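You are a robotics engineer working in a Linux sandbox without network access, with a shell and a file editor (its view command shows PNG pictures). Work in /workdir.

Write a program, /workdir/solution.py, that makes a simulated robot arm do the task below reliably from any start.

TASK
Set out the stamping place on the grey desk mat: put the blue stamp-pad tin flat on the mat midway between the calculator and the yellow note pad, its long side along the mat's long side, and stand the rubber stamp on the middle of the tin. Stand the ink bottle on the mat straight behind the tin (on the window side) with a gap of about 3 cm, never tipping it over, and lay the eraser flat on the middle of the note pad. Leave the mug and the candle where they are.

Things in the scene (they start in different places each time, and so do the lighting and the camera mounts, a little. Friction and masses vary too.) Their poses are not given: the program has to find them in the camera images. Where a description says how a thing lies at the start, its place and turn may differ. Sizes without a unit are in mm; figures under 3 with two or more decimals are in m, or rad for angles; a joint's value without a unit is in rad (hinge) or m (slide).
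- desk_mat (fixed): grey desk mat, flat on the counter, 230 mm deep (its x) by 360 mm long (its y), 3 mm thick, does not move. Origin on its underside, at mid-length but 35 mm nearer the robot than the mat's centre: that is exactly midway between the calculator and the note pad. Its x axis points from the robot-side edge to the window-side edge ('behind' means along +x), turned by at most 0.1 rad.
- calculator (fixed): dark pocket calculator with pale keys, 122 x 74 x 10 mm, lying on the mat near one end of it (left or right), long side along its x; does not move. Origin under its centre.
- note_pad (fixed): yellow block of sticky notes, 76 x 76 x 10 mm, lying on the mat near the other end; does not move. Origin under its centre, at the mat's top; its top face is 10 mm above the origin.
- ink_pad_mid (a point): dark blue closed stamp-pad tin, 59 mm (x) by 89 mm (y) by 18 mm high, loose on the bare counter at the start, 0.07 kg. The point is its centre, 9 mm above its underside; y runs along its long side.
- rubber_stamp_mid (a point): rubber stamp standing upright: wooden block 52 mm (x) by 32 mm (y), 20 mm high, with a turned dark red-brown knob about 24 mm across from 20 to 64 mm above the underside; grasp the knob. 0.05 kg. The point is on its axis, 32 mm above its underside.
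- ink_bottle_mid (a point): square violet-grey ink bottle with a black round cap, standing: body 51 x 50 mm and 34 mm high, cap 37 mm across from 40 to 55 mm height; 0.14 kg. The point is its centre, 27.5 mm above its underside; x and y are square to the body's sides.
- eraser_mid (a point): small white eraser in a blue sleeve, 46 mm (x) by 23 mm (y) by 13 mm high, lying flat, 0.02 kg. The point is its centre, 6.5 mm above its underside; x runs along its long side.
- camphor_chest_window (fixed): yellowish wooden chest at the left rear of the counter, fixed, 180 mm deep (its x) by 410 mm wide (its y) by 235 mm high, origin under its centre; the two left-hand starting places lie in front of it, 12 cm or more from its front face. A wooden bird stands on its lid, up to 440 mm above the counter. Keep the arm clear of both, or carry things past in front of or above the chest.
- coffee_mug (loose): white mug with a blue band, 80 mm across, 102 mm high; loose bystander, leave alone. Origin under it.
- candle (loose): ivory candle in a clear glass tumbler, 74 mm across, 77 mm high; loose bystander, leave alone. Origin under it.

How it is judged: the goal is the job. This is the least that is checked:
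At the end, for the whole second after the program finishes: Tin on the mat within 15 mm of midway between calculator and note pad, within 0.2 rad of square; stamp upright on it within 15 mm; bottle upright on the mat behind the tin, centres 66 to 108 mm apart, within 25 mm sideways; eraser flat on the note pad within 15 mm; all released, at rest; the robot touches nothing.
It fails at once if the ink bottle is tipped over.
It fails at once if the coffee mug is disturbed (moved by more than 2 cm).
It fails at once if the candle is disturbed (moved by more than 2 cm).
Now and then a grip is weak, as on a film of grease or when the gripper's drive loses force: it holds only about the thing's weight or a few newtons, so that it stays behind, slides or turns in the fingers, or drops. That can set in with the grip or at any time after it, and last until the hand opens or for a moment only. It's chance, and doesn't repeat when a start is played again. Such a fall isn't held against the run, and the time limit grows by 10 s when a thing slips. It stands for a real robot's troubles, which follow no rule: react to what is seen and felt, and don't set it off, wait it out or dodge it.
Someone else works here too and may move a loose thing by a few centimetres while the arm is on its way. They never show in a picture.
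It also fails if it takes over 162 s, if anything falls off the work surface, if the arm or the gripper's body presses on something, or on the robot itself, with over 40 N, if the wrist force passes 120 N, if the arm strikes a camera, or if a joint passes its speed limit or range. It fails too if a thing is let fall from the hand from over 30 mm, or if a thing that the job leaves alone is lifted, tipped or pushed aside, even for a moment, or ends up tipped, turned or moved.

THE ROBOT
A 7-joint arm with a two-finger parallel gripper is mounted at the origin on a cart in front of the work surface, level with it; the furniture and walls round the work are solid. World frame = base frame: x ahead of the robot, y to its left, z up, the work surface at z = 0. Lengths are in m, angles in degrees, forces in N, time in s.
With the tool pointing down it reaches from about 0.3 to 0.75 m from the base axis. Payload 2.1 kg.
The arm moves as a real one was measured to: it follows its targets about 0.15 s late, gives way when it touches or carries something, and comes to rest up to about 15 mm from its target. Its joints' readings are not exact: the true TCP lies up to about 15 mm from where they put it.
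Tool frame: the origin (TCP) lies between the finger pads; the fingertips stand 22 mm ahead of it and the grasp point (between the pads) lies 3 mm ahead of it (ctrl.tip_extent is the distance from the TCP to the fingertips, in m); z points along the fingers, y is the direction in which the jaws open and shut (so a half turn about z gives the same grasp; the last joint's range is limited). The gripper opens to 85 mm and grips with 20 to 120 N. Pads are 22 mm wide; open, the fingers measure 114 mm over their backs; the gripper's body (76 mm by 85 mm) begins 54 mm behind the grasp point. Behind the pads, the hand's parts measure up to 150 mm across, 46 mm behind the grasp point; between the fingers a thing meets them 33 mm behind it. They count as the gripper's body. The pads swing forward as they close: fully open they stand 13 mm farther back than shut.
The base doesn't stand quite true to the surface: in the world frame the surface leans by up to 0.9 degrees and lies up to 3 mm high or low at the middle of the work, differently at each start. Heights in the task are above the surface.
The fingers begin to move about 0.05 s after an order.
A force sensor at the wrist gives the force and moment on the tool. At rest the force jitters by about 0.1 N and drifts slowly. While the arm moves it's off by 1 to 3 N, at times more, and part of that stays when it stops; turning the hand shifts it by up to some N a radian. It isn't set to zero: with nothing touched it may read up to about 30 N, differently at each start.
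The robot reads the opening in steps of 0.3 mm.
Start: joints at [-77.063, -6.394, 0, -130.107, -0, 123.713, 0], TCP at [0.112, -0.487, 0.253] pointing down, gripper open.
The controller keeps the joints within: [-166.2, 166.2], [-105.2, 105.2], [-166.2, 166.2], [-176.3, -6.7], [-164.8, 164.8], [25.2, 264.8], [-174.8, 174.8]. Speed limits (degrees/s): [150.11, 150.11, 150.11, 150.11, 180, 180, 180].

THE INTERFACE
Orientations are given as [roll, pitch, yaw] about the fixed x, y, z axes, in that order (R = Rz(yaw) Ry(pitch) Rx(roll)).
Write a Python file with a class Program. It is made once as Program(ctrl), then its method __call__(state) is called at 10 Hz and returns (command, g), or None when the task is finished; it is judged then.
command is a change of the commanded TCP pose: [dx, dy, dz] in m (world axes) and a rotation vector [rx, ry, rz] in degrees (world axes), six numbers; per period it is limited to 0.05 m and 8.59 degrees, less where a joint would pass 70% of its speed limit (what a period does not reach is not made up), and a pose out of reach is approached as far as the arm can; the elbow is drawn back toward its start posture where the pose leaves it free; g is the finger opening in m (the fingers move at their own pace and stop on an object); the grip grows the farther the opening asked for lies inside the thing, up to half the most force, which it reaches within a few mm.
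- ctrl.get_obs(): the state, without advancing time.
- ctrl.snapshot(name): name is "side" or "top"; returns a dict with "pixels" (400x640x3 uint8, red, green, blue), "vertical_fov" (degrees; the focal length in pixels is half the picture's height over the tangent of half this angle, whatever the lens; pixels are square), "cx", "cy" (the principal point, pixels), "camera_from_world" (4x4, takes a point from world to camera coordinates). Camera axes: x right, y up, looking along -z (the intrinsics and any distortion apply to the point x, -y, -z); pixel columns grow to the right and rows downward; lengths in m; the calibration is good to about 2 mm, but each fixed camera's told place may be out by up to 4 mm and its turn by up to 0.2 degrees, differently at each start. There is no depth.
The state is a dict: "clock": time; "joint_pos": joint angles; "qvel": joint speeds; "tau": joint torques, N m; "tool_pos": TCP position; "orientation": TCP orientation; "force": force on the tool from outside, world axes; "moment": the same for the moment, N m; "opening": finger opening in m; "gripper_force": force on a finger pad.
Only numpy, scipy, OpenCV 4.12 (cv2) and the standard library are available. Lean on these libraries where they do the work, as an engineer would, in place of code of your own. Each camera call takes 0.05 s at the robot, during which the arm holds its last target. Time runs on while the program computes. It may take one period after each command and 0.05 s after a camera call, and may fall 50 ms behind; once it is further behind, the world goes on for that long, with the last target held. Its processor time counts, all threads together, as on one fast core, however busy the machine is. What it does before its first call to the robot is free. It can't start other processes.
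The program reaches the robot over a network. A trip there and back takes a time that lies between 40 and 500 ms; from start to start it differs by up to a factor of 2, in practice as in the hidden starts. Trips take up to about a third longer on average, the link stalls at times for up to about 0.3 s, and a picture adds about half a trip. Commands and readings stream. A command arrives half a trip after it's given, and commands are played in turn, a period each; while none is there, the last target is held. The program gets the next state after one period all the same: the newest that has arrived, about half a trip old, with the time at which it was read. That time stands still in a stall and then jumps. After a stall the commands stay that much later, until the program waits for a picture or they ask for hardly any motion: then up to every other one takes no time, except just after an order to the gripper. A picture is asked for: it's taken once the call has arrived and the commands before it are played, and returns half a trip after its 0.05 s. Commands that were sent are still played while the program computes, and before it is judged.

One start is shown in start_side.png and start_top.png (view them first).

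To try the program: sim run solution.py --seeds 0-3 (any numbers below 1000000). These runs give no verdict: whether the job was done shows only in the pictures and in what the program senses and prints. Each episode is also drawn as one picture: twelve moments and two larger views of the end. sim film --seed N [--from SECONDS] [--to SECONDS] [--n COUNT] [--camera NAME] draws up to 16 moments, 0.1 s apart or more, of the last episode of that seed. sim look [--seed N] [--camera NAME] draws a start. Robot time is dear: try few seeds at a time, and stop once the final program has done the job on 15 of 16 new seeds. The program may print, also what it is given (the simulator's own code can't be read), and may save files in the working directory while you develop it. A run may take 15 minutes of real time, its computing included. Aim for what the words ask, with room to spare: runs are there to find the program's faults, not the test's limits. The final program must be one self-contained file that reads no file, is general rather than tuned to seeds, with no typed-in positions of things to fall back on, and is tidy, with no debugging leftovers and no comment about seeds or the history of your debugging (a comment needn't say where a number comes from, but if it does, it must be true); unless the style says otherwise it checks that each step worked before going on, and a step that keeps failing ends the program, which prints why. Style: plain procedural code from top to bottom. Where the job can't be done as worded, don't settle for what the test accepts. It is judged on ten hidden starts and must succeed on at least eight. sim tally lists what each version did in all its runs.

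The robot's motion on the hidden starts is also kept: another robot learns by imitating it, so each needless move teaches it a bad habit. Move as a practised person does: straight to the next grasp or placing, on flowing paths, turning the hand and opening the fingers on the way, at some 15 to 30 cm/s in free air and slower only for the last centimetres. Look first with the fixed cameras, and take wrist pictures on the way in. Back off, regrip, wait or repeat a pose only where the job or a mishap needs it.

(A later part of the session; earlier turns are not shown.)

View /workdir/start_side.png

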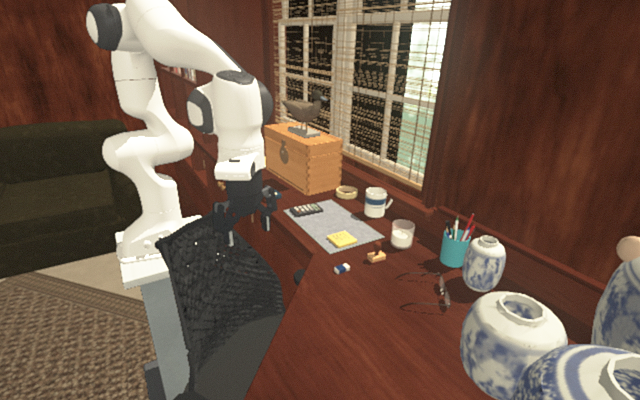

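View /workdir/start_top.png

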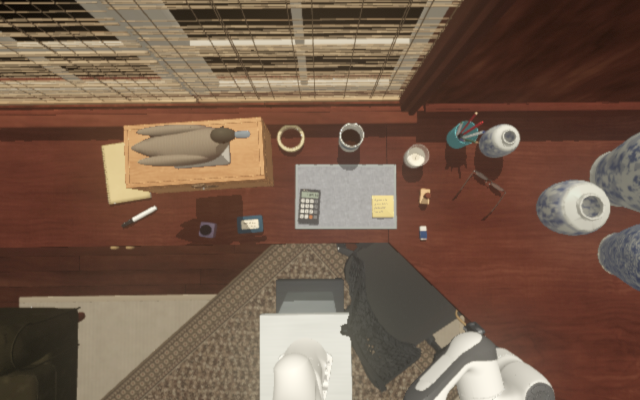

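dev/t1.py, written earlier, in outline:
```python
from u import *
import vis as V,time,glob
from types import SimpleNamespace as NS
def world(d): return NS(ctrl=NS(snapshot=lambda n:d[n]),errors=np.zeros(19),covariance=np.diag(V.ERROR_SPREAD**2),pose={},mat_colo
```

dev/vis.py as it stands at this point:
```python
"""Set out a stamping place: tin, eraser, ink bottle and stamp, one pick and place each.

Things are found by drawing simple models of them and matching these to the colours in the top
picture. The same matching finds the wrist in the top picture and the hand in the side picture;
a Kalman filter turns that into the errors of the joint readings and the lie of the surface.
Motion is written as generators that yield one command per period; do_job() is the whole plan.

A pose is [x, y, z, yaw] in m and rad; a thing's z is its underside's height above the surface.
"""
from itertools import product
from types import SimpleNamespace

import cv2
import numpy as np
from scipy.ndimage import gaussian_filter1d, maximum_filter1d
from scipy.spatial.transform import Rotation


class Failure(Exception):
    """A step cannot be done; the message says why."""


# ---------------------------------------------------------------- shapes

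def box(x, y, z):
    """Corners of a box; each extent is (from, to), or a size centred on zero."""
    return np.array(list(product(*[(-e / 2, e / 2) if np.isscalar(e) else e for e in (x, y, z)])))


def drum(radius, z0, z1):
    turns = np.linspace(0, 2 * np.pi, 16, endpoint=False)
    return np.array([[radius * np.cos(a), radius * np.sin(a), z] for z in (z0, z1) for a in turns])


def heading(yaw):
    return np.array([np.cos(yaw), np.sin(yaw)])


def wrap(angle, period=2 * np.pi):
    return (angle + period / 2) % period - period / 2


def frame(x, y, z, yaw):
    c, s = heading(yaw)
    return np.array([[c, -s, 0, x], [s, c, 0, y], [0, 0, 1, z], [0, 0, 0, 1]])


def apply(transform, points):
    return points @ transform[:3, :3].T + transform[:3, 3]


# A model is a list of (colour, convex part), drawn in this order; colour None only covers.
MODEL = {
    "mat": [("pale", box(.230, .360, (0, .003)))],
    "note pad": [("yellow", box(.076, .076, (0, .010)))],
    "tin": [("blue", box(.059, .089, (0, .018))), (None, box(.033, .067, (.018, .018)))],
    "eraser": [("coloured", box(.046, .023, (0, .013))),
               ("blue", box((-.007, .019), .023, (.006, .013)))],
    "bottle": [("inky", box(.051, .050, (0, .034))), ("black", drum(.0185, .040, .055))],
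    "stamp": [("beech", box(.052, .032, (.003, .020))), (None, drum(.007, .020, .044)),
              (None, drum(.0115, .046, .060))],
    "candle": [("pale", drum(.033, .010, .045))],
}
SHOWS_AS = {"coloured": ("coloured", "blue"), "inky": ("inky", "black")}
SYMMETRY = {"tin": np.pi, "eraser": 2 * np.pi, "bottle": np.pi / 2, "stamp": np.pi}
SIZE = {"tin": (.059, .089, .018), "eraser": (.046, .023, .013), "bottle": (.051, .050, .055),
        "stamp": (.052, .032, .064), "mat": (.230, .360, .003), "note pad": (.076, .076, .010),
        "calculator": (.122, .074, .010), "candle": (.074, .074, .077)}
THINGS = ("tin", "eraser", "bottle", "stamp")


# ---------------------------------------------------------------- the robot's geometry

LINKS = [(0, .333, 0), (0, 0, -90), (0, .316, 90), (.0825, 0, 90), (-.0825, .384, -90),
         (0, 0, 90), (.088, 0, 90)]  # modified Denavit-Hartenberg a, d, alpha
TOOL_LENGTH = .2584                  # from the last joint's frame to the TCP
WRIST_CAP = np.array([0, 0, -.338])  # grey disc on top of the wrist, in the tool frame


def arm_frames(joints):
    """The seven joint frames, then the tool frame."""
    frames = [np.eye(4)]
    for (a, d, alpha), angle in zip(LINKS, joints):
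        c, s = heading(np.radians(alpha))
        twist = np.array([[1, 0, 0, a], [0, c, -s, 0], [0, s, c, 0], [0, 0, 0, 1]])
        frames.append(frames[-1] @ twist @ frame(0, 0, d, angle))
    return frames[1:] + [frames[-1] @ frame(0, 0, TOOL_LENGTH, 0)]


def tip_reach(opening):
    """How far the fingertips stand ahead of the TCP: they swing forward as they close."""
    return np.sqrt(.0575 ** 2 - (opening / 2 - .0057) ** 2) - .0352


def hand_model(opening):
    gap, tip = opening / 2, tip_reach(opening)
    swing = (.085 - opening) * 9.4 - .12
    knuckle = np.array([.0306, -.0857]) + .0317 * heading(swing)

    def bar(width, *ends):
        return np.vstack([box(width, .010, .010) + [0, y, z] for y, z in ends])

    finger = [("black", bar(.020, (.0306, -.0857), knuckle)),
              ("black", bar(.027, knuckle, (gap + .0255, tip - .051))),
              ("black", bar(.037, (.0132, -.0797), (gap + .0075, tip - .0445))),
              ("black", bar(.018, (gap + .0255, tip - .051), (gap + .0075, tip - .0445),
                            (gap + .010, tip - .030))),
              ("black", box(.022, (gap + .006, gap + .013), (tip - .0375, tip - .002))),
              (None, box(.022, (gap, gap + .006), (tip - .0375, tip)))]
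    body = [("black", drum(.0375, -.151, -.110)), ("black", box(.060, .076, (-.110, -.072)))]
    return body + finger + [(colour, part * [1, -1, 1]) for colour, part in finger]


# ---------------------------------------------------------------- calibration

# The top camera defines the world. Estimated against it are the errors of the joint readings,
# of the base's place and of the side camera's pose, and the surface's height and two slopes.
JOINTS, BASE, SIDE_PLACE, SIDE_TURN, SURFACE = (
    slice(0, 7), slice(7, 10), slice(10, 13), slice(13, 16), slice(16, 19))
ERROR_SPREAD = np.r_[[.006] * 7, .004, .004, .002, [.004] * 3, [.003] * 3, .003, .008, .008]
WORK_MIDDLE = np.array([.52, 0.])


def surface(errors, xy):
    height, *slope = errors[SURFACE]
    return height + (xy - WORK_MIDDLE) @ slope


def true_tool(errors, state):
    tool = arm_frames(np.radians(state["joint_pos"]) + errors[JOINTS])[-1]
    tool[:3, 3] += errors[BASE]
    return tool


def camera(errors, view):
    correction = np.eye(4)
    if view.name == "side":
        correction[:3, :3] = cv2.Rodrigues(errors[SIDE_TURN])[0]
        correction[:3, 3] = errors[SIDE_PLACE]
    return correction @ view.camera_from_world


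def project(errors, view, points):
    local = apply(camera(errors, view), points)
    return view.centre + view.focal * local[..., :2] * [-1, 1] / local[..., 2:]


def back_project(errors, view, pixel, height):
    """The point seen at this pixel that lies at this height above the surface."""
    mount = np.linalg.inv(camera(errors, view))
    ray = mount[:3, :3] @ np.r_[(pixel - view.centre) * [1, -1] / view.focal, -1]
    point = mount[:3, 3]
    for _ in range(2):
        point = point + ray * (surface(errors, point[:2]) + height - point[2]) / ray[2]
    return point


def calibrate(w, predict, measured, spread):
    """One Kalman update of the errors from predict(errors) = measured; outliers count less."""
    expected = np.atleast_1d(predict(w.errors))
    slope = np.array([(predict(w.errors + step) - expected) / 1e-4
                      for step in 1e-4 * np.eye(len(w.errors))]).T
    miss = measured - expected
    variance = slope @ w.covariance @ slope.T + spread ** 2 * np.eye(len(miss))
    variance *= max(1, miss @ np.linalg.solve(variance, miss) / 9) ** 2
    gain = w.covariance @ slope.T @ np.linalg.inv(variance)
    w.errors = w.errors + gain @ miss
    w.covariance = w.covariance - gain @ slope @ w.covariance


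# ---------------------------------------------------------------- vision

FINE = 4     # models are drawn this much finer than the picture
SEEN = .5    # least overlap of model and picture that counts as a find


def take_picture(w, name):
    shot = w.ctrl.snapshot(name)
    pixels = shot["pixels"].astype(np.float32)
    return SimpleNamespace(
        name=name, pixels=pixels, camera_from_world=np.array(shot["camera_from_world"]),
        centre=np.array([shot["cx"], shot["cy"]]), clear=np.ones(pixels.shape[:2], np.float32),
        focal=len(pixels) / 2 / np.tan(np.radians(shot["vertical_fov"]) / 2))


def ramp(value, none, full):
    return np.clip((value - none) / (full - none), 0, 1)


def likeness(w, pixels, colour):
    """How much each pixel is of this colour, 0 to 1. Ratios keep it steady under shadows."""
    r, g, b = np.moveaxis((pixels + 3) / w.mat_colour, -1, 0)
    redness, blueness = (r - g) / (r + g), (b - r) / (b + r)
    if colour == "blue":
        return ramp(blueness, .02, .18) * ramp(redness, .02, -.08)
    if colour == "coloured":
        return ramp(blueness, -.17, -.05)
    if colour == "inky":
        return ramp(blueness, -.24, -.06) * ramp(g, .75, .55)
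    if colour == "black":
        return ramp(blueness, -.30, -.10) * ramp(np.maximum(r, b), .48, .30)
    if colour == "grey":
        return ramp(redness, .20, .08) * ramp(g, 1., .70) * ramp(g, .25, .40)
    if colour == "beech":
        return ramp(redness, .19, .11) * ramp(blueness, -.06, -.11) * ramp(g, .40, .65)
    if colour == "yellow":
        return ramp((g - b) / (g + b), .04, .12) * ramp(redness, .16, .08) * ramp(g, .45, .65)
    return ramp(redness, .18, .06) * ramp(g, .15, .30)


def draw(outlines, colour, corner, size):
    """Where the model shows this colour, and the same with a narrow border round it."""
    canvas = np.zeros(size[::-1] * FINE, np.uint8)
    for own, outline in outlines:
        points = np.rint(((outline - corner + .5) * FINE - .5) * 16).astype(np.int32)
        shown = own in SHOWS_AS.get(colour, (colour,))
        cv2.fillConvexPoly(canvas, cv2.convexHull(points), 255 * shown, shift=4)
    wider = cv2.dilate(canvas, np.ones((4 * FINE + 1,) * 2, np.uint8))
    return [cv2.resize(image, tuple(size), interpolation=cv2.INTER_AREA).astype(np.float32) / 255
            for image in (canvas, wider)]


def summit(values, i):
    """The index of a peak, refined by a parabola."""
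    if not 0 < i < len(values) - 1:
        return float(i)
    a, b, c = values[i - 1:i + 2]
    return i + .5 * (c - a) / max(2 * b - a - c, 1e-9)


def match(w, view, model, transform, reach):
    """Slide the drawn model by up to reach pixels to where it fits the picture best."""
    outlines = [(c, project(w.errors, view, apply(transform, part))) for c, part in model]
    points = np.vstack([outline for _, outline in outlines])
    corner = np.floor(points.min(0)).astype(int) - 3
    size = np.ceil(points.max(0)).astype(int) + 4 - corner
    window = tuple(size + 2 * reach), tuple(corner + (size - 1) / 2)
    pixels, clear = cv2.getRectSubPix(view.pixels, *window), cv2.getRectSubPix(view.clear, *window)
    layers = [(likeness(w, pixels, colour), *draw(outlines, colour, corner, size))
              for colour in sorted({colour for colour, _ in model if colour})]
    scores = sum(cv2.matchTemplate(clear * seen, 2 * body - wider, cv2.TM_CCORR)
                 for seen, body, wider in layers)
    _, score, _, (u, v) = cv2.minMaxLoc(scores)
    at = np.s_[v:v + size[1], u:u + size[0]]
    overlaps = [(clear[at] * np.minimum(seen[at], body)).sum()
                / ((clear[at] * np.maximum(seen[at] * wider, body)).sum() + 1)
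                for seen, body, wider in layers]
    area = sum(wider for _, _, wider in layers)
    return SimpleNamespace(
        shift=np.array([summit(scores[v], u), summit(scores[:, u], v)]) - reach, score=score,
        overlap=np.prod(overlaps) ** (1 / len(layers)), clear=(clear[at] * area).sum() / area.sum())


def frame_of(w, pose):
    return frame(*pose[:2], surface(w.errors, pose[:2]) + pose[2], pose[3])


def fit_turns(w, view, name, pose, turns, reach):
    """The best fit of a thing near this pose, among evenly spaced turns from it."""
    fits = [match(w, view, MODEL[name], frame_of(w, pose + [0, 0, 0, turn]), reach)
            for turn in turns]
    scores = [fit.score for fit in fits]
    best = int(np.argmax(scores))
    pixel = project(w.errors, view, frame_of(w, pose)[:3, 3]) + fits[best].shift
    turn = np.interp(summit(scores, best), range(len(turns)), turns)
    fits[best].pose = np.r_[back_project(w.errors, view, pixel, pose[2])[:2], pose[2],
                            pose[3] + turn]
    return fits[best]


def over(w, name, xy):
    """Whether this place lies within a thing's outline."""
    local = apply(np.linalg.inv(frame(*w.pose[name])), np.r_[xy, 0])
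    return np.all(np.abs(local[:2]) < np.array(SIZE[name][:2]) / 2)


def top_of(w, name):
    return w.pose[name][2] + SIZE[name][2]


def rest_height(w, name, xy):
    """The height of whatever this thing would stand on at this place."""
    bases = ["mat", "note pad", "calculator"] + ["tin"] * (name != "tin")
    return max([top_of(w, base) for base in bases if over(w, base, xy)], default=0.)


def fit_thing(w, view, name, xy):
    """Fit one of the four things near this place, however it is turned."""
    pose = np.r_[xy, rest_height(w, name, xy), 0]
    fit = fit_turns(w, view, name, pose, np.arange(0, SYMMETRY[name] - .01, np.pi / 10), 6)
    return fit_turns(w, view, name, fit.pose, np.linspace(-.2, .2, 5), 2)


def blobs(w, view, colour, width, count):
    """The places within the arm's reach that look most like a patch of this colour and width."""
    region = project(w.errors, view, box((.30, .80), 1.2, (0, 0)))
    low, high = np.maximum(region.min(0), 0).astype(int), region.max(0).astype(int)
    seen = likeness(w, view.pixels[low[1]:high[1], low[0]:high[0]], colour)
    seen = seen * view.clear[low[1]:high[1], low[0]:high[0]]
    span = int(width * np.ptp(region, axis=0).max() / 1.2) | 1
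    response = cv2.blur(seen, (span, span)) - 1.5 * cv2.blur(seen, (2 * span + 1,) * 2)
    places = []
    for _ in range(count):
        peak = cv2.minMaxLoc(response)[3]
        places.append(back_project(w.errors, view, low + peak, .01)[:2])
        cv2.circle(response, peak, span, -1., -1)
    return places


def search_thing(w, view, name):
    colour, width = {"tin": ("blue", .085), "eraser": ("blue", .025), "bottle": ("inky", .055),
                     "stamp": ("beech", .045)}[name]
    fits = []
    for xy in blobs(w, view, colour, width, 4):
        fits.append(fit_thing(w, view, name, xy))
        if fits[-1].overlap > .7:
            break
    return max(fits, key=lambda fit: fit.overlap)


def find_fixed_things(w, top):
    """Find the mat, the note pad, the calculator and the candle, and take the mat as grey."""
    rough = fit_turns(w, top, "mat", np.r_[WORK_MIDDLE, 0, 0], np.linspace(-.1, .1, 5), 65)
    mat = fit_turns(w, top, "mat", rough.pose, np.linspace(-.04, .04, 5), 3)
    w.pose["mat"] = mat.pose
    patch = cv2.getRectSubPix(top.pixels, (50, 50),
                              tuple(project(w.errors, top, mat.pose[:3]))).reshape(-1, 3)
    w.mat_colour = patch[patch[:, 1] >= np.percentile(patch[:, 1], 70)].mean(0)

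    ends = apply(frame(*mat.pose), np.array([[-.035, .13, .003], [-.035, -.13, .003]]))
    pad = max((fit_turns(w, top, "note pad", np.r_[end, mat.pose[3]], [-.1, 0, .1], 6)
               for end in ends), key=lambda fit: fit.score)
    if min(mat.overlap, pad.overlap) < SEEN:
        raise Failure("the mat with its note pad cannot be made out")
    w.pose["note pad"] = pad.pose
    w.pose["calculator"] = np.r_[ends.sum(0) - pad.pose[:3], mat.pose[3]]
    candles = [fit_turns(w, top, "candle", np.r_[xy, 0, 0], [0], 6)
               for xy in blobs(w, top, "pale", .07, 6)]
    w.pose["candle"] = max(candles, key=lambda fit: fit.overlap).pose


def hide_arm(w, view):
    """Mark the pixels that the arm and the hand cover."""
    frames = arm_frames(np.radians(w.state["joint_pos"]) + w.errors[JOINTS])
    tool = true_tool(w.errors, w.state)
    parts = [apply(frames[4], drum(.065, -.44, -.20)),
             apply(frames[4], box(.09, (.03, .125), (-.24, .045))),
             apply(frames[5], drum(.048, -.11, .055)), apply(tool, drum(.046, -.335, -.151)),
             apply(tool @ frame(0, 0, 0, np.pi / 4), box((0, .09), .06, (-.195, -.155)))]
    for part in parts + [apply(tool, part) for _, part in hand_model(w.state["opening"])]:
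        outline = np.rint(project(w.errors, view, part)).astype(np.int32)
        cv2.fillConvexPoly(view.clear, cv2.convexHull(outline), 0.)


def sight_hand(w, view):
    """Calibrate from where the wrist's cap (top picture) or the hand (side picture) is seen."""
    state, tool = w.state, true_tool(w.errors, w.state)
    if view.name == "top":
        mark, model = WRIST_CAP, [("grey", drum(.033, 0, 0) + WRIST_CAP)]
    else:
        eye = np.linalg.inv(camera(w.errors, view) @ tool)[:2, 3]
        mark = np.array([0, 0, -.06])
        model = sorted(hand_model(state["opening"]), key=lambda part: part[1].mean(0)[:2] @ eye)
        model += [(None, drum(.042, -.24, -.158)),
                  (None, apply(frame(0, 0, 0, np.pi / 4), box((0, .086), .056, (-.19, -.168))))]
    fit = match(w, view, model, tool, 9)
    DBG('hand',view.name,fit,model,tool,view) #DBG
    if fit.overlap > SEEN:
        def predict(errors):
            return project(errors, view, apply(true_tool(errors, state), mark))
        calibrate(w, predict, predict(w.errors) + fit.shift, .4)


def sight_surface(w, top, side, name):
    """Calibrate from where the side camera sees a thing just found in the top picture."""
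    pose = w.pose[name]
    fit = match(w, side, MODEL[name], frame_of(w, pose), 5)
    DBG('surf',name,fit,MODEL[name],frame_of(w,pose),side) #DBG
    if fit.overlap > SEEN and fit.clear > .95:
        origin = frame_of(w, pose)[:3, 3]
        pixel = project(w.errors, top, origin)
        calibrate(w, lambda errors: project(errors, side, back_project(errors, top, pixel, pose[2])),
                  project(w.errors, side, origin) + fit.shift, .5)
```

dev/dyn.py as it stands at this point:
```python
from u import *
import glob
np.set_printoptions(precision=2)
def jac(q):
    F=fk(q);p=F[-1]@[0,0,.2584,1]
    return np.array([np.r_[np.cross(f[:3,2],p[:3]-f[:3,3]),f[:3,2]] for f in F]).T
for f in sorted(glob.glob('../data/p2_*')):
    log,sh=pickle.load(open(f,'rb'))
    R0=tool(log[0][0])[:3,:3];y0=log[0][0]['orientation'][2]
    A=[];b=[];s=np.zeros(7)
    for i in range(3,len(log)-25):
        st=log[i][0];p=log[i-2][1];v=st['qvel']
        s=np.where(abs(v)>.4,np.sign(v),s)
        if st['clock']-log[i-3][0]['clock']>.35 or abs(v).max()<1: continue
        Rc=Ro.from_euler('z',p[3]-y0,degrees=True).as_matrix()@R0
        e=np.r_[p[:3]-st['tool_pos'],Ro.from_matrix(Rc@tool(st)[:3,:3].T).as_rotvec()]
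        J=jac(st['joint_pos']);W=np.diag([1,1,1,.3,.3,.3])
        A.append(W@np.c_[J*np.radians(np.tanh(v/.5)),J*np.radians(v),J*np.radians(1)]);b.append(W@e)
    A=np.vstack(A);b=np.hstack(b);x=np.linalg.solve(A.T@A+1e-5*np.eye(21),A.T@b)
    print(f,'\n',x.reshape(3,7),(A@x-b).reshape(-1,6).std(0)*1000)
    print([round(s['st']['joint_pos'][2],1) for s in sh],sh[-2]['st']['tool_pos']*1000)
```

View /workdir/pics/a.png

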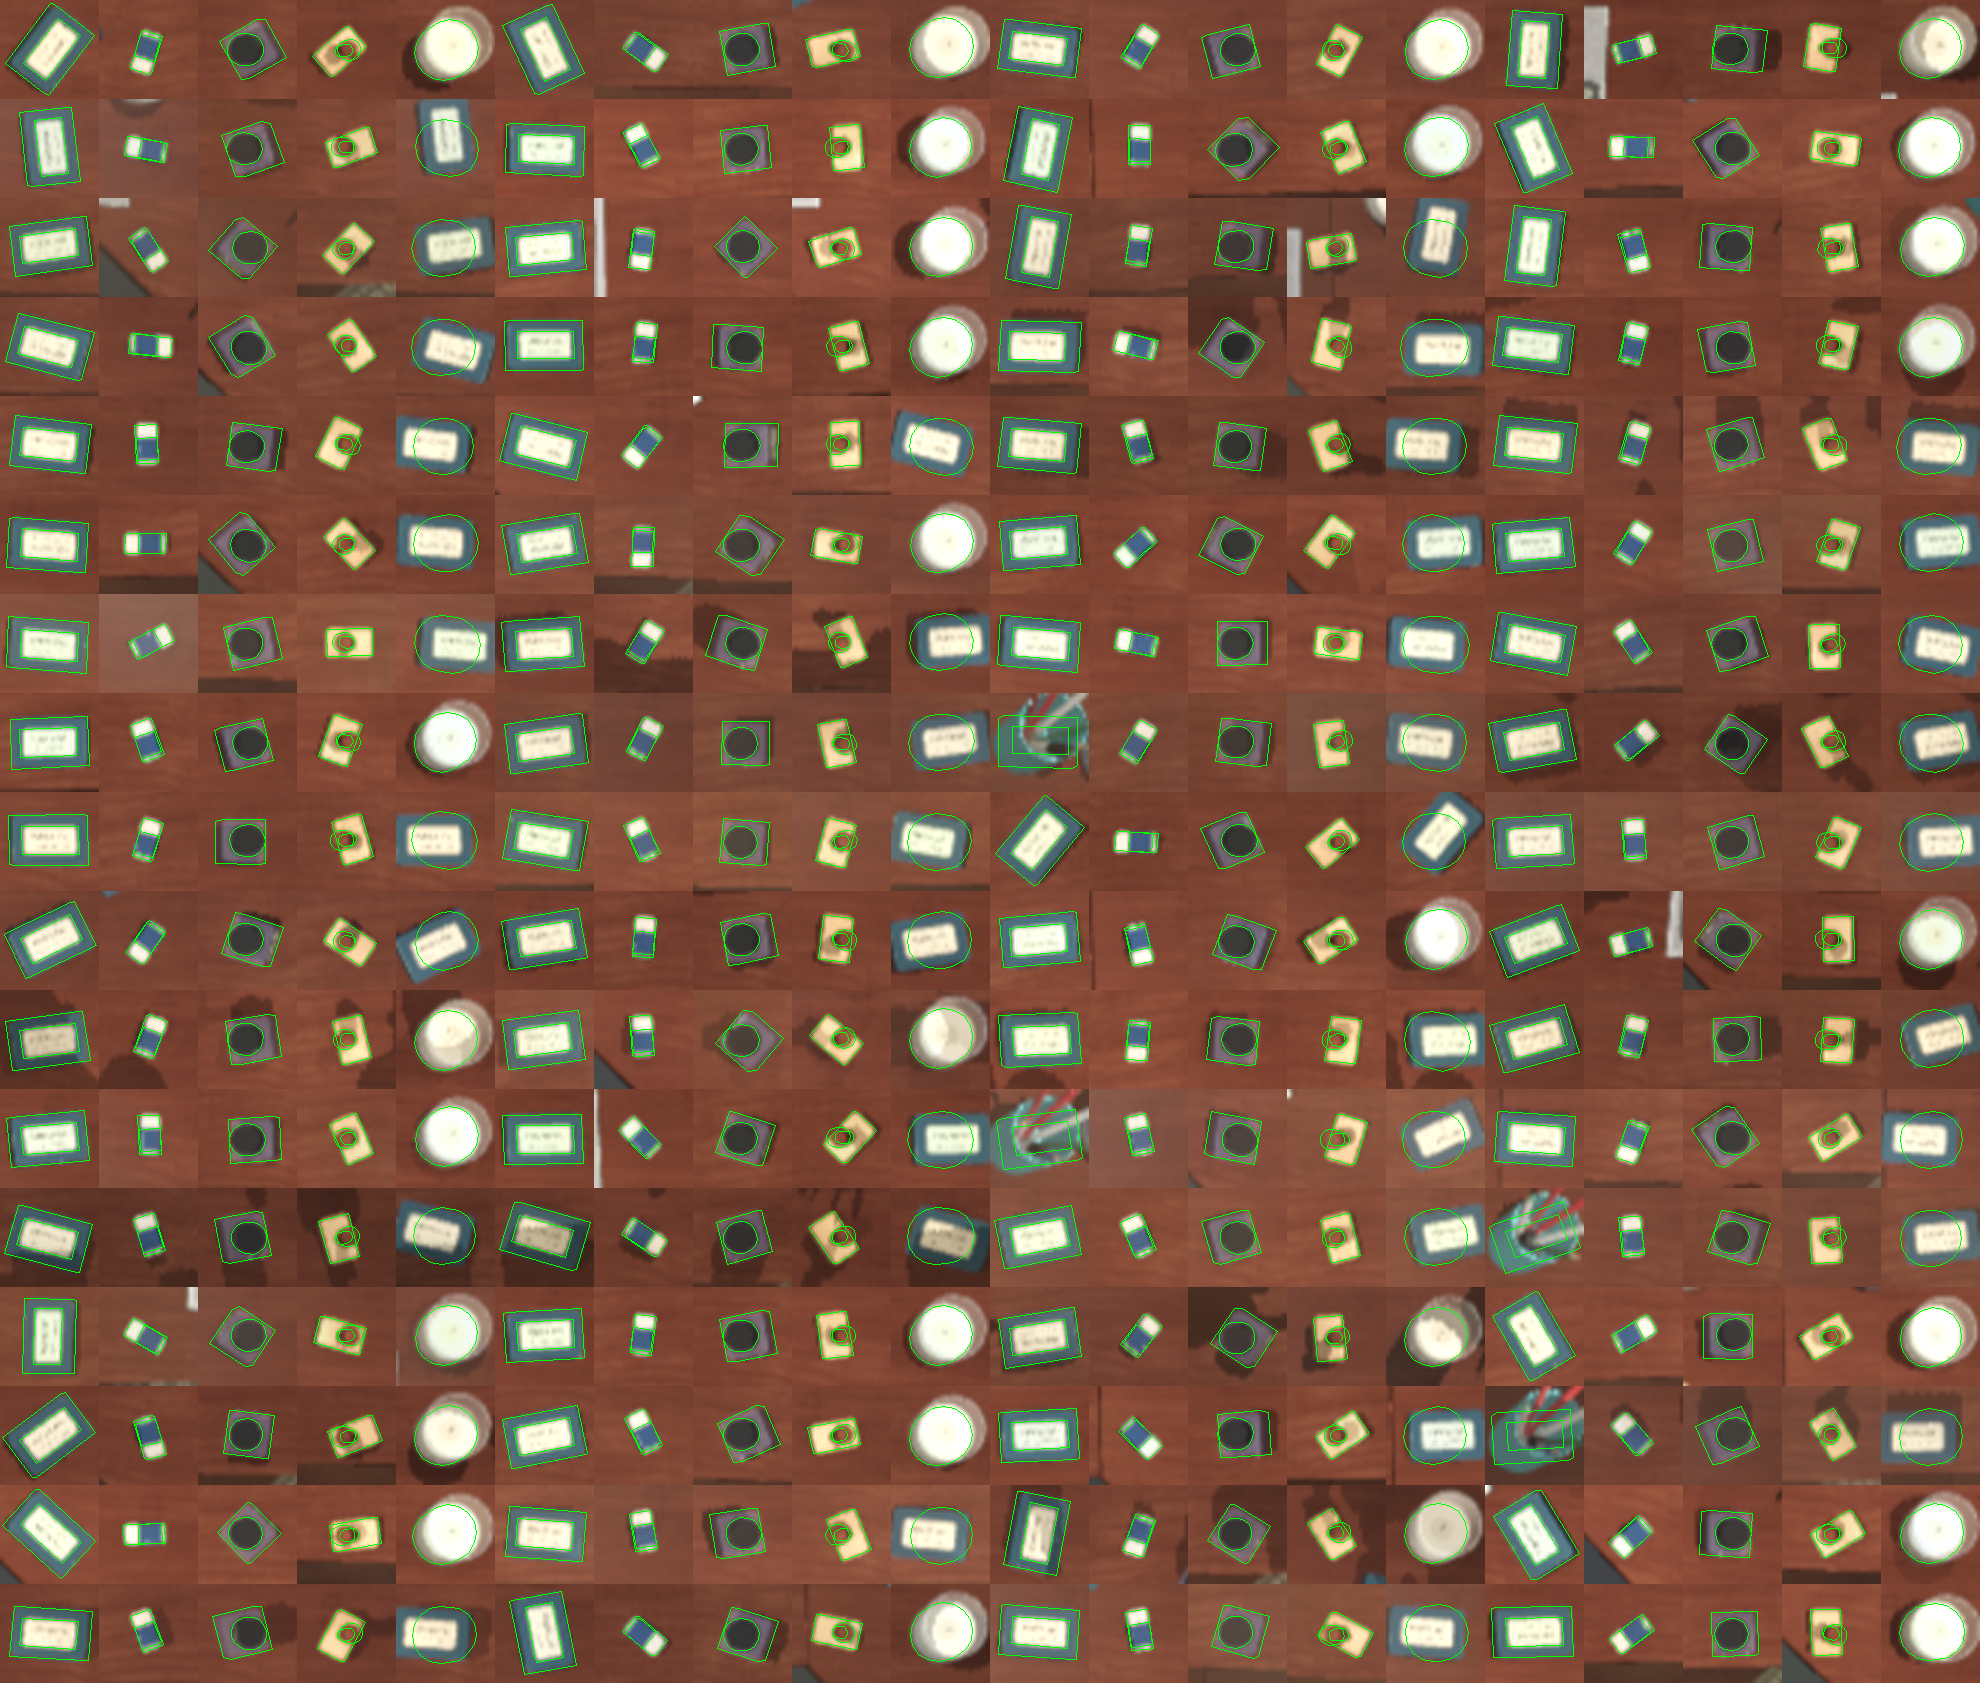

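```bash
cd /workdir/dev; python3 - <<'E'
s=open('vis.py').read()
s=s.replace('(None, box(.033, .067, (.018, .018)))','("cream", box(.033, .067, (.018, .018)))').replace('[("pale", drum(.033','[("cream", drum(.033')
s=s.replace('ramp(blueness, .02, .18) * ramp(redness, .02, -.08)','ramp(blueness, .01, .10) * ramp(redness, .02, -.04)\n    if colour == "cream":\n        return ramp(blueness, .06, .01) * ramp(redness, .16, .08) * ramp(g, .50, .70)')
s=s.replace('ramp(blueness, -.24, -.06) * ramp(g, .75, .55)','ramp(blueness, -.22, -.09) * ramp(g, .75, .58)')
s=s.replace('ramp(blueness, -.30, -.10) * ramp(np.maximum(r, b), .48, .30)','ramp(np.abs(redness), .22, .11) * ramp(b, .50, .34) * ramp((b - g) / (b + g), .12, .06)')
s=s.replace('blobs(w, top, "pale", .07, 6)','blobs(w, top, "cream", .07, 6)')
open('vis.py','w').write(s)
E
python3 t1.py | awk '{printf "%s | ", $0; if(NR%2==0) print ""}' | sed -E 's/\[[0-9]{3}\. [^]]*\]//g'
cat > t2.py <<'E'
from t1 import *
ims=[]
for f in sorted(glob.glob('../data/p2_*')):
  log,sh=pickle.load(open(f,'rb'));d=dict(sh[0]);w=world(d)
  def DBG(k,n,fit,model,T,view):
    if k=='hand' or (fit.overlap>.5 and fit.clear>.95): print(n[:4],fit.shift.round(1),'%.2f'%fit.overlap,end='|')
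    if n=='side': ims.append(overlay(w,view,model,T,fit.shift,35,5))
  V.DBG=DBG
  for i,s in enumerate(sh[:10]):
    d.update(s);w.state=s['st'];top=V.take_picture(w,'top');side=V.take_picture(w,'side')
    if i==0: V.find_fixed_things(w,top)
    else: V.sight_hand(w,top);V.sight_hand(w,side)
    V.hide_arm(w,top);V.hide_arm(w,side)
    if i==0: V.sight_surface(w,top,side,'note pad')
    for n in V.THINGS:
      ft=V.search_thing(w,top,n)
      if ft.overlap>.55 and ft.clear>.98: w.pose[n]=ft.pose;V.sight_surface(w,top,side,n)
    p=V.true_tool(w.errors,w.state)[:3,3];print('=>',((p-w.state['tool_pos'])*1000).round(1))
  print('tip above mat',1000*(p[2]-V.surface(w.errors,p[:2])-.003-V.tip_reach(.03)),(w.errors*1000).round(1))
save('b.png',np.vstack([np.hstack(ims[i:i+5]) for i in range(0,15,5)]))
E
python3 t2.py
```

View /workdir/pics/b.png

```text
0 [0.83 0.84 0.84 0.82]  [ 0.72 -0.38] (173, 'stamp') 88 [-35. 130.] 0.08 | 1 [0.82 0.83 0.85 0.82]  [ 0.67 -0.4 ] (192, 'tin') 107 [-35. 130.] 0.07 | 
2 [0.81 0.84 0.87 0.87]  [ 0.7 -0.4] (132, 'bottle') 126 [-35. 130.] 0.07 | 3 [0.85 0.8  0.86 0.85]  [ 0.71 -0.39] (106, 'eraser') 202 [-35. 129.] 0.07 | 
4 [0.81 0.84 0.82 0.79]  [ 0.65 -0.28] (139, 'eraser') 123 [ -35. -131.] 0.07 | 5 [0.77 0.85 0.85 0.82]  [ 0.49 -0.25] (158, 'eraser') 117 [ -35. -130.] 0.07 | 
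6 [0.8  0.84 0.85 0.84]  [ 0.65 -0.25] (186, 'eraser') 133 [-35. 130.] 0.06 | 7 [0.83 0.8  0.83 0.79]  [ 0.67 -0.36] (130, 'tin') 110 [-35. 130.] 0.06 | 
8 [0.83 0.79 0.78 0.8 ]  [ 0.71 -0.37] (221, 'bottle') 171 [ -35. -130.] 0.08 | 9 [0.81 0.84 0.84 0.8 ]  [ 0.64 -0.31] (123, 'eraser') 147 [-34. 127.] 0.09 | 
10 [0.83 0.84 0.82 0.79]  [ 0.7  -0.39] (98, 'stamp') 170 [-35. 130.] 0.08 | 11 [0.84 0.86 0.84 0.83]  [ 0.65 -0.43] (154, 'bottle') 122 [ -35. -130.] 0.08 | 
12 [0.81 0.82 0.87 0.83]  [ 0.71 -0.42] (213, 'eraser') 141 [ -37. -136.] 0.07 | 13 [0.8  0.85 0.84 0.86]  [ 0.7 -0.4] (137, 'tin') 128 [-35. 129.] 0.07 | 
14 [0.83 0.83 0.86 0.84]  [ 0.69 -0.42] (189, 'bottle') 165 [ -35. -132.] 0.08 | 15 [0.82 0.87 0.85 0.85]  [ 0.68 -0.41] (133, 'eraser') 130 [-35. 130.] 0.07 | 
16 [0.84 0.87 0.86 0.84]  [ 0.67 -0.42] (128, 'eraser') 129 [-35. 130.] 0.06 | 17 [0.81 0.83 0.88 0.84]  [ 0.69 -0.41] (183, 'eraser') 113 [ -35. -134.] 0.07 | 
18 [0.83 0.84 0.85 0.84]  [ 0.65 -0.4 ] (120, 'stamp') 127 [ -35. -131.] 0.07 | 19 [0.83 0.85 0.88 0.86]  [ 0.67 -0.41] (125, 'eraser') 131 [ -35. -133.] 0.07 | 
20 [0.85 0.85 0.81 0.84]  [ 0.67 -0.4 ] (178, 'tin') 137 [ -35. -131.] 0.06 | 21 [0.75 0.85 0.81 0.78]  [ 0.69 -0.38] (143, 'stamp') 102 [-36. 128.] 0.06 | 
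22 [0.81 0.88 0.85 0.86]  [ 0.66 -0.3 ] (180, 'bottle') 160 [ -35. -131.] 0.07 | 23 [0.83 0.85 0.79 0.84]  [ 0.67 -0.41] (121, 'tin') 126 [-35. 130.] 0.07 | 
24 [0.78 0.77 0.85 0.73]  [ 0.66 -0.38] (113, 'eraser') 177 [-34. 130.] 0.08 | 25 [0.82 0.84 0.8  0.84]  [ 0.67 -0.4 ] (126, 'tin') 117 [-35. 130.] 0.07 | 
26 [0.8  0.82 0.85 0.77]  [ 0.64 -0.41] (116, 'eraser') 139 [-35. 128.] 0.08 | 27 [0.8  0.82 0.86 0.87]  [ 0.68 -0.38] (130, 'stamp') 118 [ -35. -130.] 0.08 | 
28 [0.83 0.86 0.86 0.85]  [ 0.5  -0.27] (141, 'stamp') 124 [ -35. -130.] 0.06 | 29 [0.78 0.79 0.82 0.83]  [ 0.67 -0.36] (135, 'eraser') 120 [-34. 127.] 0.08 | 
30 [0.77 0.83 0.86 0.81]  [ 0.7  -0.38] (128, 'stamp') 135 [ -35. -133.] 0.06 | 31 [0.83 0.85 0.86 0.85]  [ 0.66 -0.35] (164, 'stamp') 105 [-35. 130.] 0.08 | 
32 [0.83 0.84 0.86 0.86]  [ 0.66 -0.41] (121, 'bottle') 138 [ -35. -130.] 0.08 | 33 [0.77 0.82 0.84 0.85]  [ 0.66 -0.29] (172, 'stamp') 114 [-35. 130.] 0.06 | 
34 [0.86 0.84 0.85 0.78]  [ 0.72 -0.38] (159, 'stamp') 119 [ -36. -132.] 0.06 | 35 [0.79 0.81 0.84 0.88]  [ 0.69 -0.41] (132, 'tin') 127 [ -36. -131.] 0.06 | 
36 [0.83 0.85 0.83 0.8 ]  [ 0.72 -0.38] (123, 'tin') 102 [ -35. -132.] 0.07 | 37 [0.82 0.89 0.88 0.84]  [ 0.65 -0.4 ] (132, 'tin') 123 [-36. 130.] 0.08 | 
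38 [0.84 0.86 0.86 0.8 ]  [ 0.73 -0.36] (181, 'eraser') 149 [ -35. -131.] 0.08 | 39 [0.81 0.86 0.8  0.84]  [ 0.7  -0.42] (162, 'tin') 165 [ -35. -129.] 0.08 | 
40 [0.78 0.83 0.85 0.87]  [ 0.68 -0.39] (134, 'eraser') 113 [ -35. -130.] 0.08 | 41 [0.79 0.83 0.81 0.84]  [ 0.7  -0.41] (173, 'stamp') 149 [-35. 129.] 0.08 | 
42 [0.87 0.85 0.84 0.81]  [0.64 0.04] (275, 'eraser') 87 [ -35. -131.] 0.08 | 43 [0.79 0.86 0.79 0.82]  [ 0.69 -0.4 ] (129, 'tin') 119 [ -35. -130.] 0.09 | 
44 [0.81 0.8  0.81 0.82]  [ 0.67 -0.39] (128, 'tin') 120 [-35. 128.] 0.07 | 45 [0.84 0.87 0.88 0.82]  [ 0.71 -0.4 ] (187, 'eraser') 154 [ -35. -132.] 0.09 | 
46 [0.67 0.79 0.85 0.89]  [ 0.7 -0.4] (156, 'eraser') 193 [-35. 129.] 0.11 | 47 [0.8  0.81 0.84 0.8 ]  [ 0.68 -0.41] (194, 'tin') 129 [-35. 130.] 0.08 | 
48 [0.83 0.86 0.89 0.86]  [ 0.68 -0.38] (139, 'stamp') 124 [ -35. -133.] 0.09 | 49 [0.83 0.82 0.89 0.87]  [ 0.68 -0.36] (178, 'stamp') 125 [-35. 130.] 0.08 | 
50 [0.81 0.84 0.85 0.83]  [0.6  0.04] (227, 'stamp') 118 [ -35. -132.] 0.08 | 51 [0.75 0.78 0.82 0.87]  [ 0.69 -0.4 ] (121, 'stamp') 120 [-35. 128.] 0.07 | 
52 [0.82 0.81 0.83 0.77]  [ 0.69 -0.38] (143, 'bottle') 114 [-35. 129.] 0.07 | 53 [0.78 0.85 0.82 0.84]  [0.51 0.03] (172, 'eraser') 119 [-35. 129.] 0.08 | 
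54 [0.79 0.82 0.83 0.8 ]  [ 0.68 -0.38] (155, 'stamp') 113 [-35. 128.] 0.07 | 55 [0.84 0.82 0.88 0.82]  [ 0.49 -0.22] (106, 'stamp') 105 [ -35. -131.] 0.08 | 
56 [0.83 0.83 0.85 0.78]  [ 0.69 -0.42] (216, 'tin') 133 [-35. 130.] 0.09 | 57 [0.82 0.82 0.85 0.75]  [ 0.65 -0.39] (134, 'stamp') 161 [-35. 130.] 0.08 | 
58 [0.8  0.86 0.84 0.78]  [ 0.61 -0.23] (146, 'tin') 133 [ -35. -131.] 0.07 | 59 [0.8  0.85 0.82 0.81]  [ 0.71 -0.39] (140, 'bottle') 181 [ -35. -131.] 0.08 | 
60 [0.82 0.86 0.86 0.73]  [ 0.47 -0.28] (125, 'tin') 167 [ -35. -132.] 0.09 | 61 [0.8  0.84 0.85 0.86]  [ 0.67 -0.39] (134, 'eraser') 114 [-35. 131.] 0.09 | 
62 [0.82 0.87 0.85 0.84]  [ 0.65 -0.37] (137, 'stamp') 99 [-34. 130.] 0.08 | 63 [0.84 0.85 0.87 0.79]  [ 0.69 -0.42] (212, 'bottle') 154 [-37. 132.] 0.09 | 
64 [0.82 0.84 0.84 0.85]  [ 0.66 -0.4 ] (125, 'stamp') 118 [-35. 129.] 0.08 | 65 [0.83 0.84 0.83 0.78]  [ 0.66 -0.38] (137, 'tin') 130 [-35. 129.] 0.09 | 
66 [0.78 0.82 0.79 0.84]  [ 0.63 -0.4 ] (146, 'tin') 123 [-35. 130.] 0.09 | 67 [0.83 0.8  0.87 0.86]  [ 0.62 -0.37] (231, 'tin') 170 [-35. 130.] 0.08 | 
note [-0.9 -1. ] 0.94|eras [-0.4  1.3] 0.65|stam [-0.2 -0.3] 0.70|=> [-0. -0. -0.]
top [-1.3 -1.6] 0.90|side [0.5 0.8] 0.62|tin [-0.1 -0.3] 0.66|eras [-0.2  0.3] 0.66|bott [-0. -0.] 0.63|=> [ 3.9  1.9 -1.8]
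top [0.2 0.1] 0.93|side [-0.9 -0.1] 0.74|tin [-0.  -0.2] 0.67|eras [-5.  -2.8] 0.52|bott [0. 0.] 0.64|=> [ 3.   3.5 -2.4]
top [ 0.3 -0.3] 0.83|side [-0.3  0.8] 0.70|tin [-0.  -0.1] 0.65|eras [-0.1  0.3] 0.67|bott [0. 0.] 0.61|stam [-0.  -0.2] 0.71|=> [ 0.7  3.  -2.8]
top [ 0.7 -0.9] 0.75|side [-0.2  0.3] 0.65|eras [-0.2  0.2] 0.67|bott [0.1 0. ] 0.62|stam [-0.1 -0.1] 0.71|=> [-0.3  1.2 -3.6]
top [ 0.  -0.7] 0.79|side [-1.1 -0.2] 0.70|tin [ 0.1 -0.2] 0.66|eras [-0.1  0.2] 0.67|stam [-0.1 -0.1] 0.71|=> [-1.5  1.6 -4.2]
top [ 0.1 -0.1] 0.85|side [-0.4 -0.1] 0.70|eras [-0.1  0.2] 0.68|bott [0.2 0. ] 0.63|stam [-0.  -0.1] 0.71|=> [ 0.   3.1 -4.1]
top [-0.1 -0. ] 0.89|side [-0.4 -0.3] 0.71|eras [-0.2  0.2] 0.67|bott [0.2 0. ] 0.62|stam [-0.  -0.1] 0.71|=> [ 1.   4.6 -4.7]
top [-0.1 -0.3] 0.89|side [-0.2 -0.4] 0.70|tin [ 0.1 -0.2] 0.65|eras [-0.   0.2] 0.68|bott [0.2 0. ] 0.60|stam [-0. -0.] 0.71|=> [ 0.8  4.3 -4.2]
top [ 0.  -0.3] 0.87|side [-0.7 -0.8] 0.66|tin [ 0.1 -0.2] 0.65|eras [-0.   0.2] 0.68|bott [0.2 0. ] 0.61|stam [-0.  -0.1] 0.71|=> [ 0.1  4.4 -4.1]
tip above mat -1.8169273848661418 [-0.8  4.3  6.1 -3.8 11.3 -1.9  0.   3.1 -0.2 -0.4 -1.7  0.7 -3.1  1.3  2.2 -0.3  0.2 -9.   7.6]
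note [-0.9 -0.2] 0.92|tin [-0.1  1.1] 0.77|stam [-0.2 -0.7] 0.66|=> [-0. -0.  0.]
top [-1.7 -1.3] 0.91|side [0.8 2.6] 0.67|bott [-0.1 -0.4] 0.66|=> [ 2.1  1.9 -5.5]
top [ 0.1 -0.2] 0.93|side [-1.  -0.4] 0.74|bott [-0.1 -0.1] 0.67|=> [ 1.5  3.3 -5.9]
top [-0.1 -0.6] 0.89|side [-0.4  0.6] 0.70|tin [0.  0.4] 0.75|eras [-0.2 -0.5] 0.50|bott [0. 0.] 0.65|stam [-0.1 -0.4] 0.67|=> [-0.4  2.9 -5.3]
top [ 0.7 -1. ] 0.86|side [0.3 0.5] 0.69|tin [0.  0.4] 0.76|stam [-0.1 -0.3] 0.67|=> [-0.2  0.8 -5.9]
top [-0.1 -0.6] 0.88|side [-1.  -0.1] 0.72|tin [0.1 0.3] 0.76|bott [0.1 0.1] 0.71|stam [-0.1 -0.3] 0.66|=> [-0.5  1.1 -6.7]
top [-0.1 -0. ] 0.91|side [-0.6 -0.1] 0.72|tin [0.  0.3] 0.76|bott [ 0.1 -0. ] 0.66|stam [-0.1 -0.3] 0.67|=> [-0.5  2.5 -6.2]
top [-0.6  0. ] 0.91|side [-0.6 -0.4] 0.74|tin [0.  0.3] 0.77|bott [0.1 0. ] 0.66|stam [-0.1 -0.2] 0.67|=> [ 0.   4.  -7.4]
top [-0.2 -0.1] 0.92|side [-0.7 -0.8] 0.69|tin [0.  0.2] 0.77|bott [0.1 0. ] 0.67|stam [-0.1 -0.2] 0.67|=> [-0.5  4.1 -6.7]
top [-0.1 -0.2] 0.91|side [-0.4 -0.3] 0.69|tin [-0.   0.2] 0.76|bott [ 0.1 -0. ] 0.65|stam [-0.1 -0.2] 0.67|=> [-0.9  4.3 -6.6]
tip above mat -1.4942235627743576 [ -1.6   8.    4.3  -3.1   9.2  -0.7   0.    2.8   1.1  -1.2  -0.   -1.5  -1.2   0.1   2.7   0.3   1.2 -12.4   6.1]
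note [2.4 0.5] 0.88|tin [ 0.2 -0.2] 0.82|stam [-0.2 -0.5] 0.59|=> [-0. -0.  0.]
top [-3.7  0.3] 0.91|side [0.6 1. ] 0.65|eras [0. 0.] 0.74|bott [-0.1 -0.3] 0.61|stam [-0.2 -0.3] 0.58|=> [-1.2  7.3 -4.1]
top [0.3 0.2] 0.92|side [-0.7 -0.2] 0.72|eras [0.1 0.1] 0.73|bott [-0.  -0.2] 0.62|=> [-2.   8.2 -4.6]
top [ 0.4 -0.2] 0.92|side [-0.   0.4] 0.70|tin [0.1 0.2] 0.81|eras [0.1 0.1] 0.73|bott [-0.1 -0.1] 0.63|stam [-0.1 -0.2] 0.60|=> [-4.7  6.9 -4.7]
top [ 0.9 -0.9] 0.89|side [-0.2  0.6] 0.66|tin [0.  0.1] 0.81|stam [-0.  -0.1] 0.61|=> [-5.2  4.3 -5.9]
top [ 0.2 -0.1] 0.89|side [-1.3 -0.2] 0.71|tin [0.  0.1] 0.82|eras [0.2 0.1] 0.72|bott [ 0.1 -0.1] 0.61|stam [ 0.  -0.1] 0.58|=> [-6.6  4.3 -7.1]
top [ 0.1 -0. ] 0.92|side [-0.6 -0.1] 0.71|tin [0.  0.1] 0.82|eras [0.2 0.1] 0.72|bott [ 0.2 -0.1] 0.62|stam [-0.1 -0.1] 0.59|=> [-5.9  6.3 -6.6]
top [-0.4  0.1] 0.92|side [-0.4 -0.1] 0.71|tin [0.  0.1] 0.82|eras [0.2 0.1] 0.73|bott [ 0.2 -0.1] 0.62|stam [-0.1 -0.1] 0.59|=> [-4.8  8.2 -7.7]
top [-0.1 -0. ] 0.94|side [-0.2 -0.3] 0.66|tin [0.  0.1] 0.82|eras [0.2 0.1] 0.73|bott [ 0.1 -0.1] 0.61|stam [-0.1 -0.1] 0.59|=> [-5.2  8.1 -7. ]
top [0. 0.] 0.93|side [-0.3 -0.3] 0.68|tin [0. 0.] 0.82|eras [0.1 0.1] 0.73|bott [ 0.  -0.1] 0.62|stam [-0.1 -0.1] 0.60|=> [-5.7  8.2 -6.8]
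tip above mat -1.6865343544511282 [-0.   5.6  5.  -7.3 10.6  2.   0.  -1.4  3.6 -1.5  4.9  0.  -2.  -0.  -2.5  2.9 -1.3  6.4 -1. ]
```

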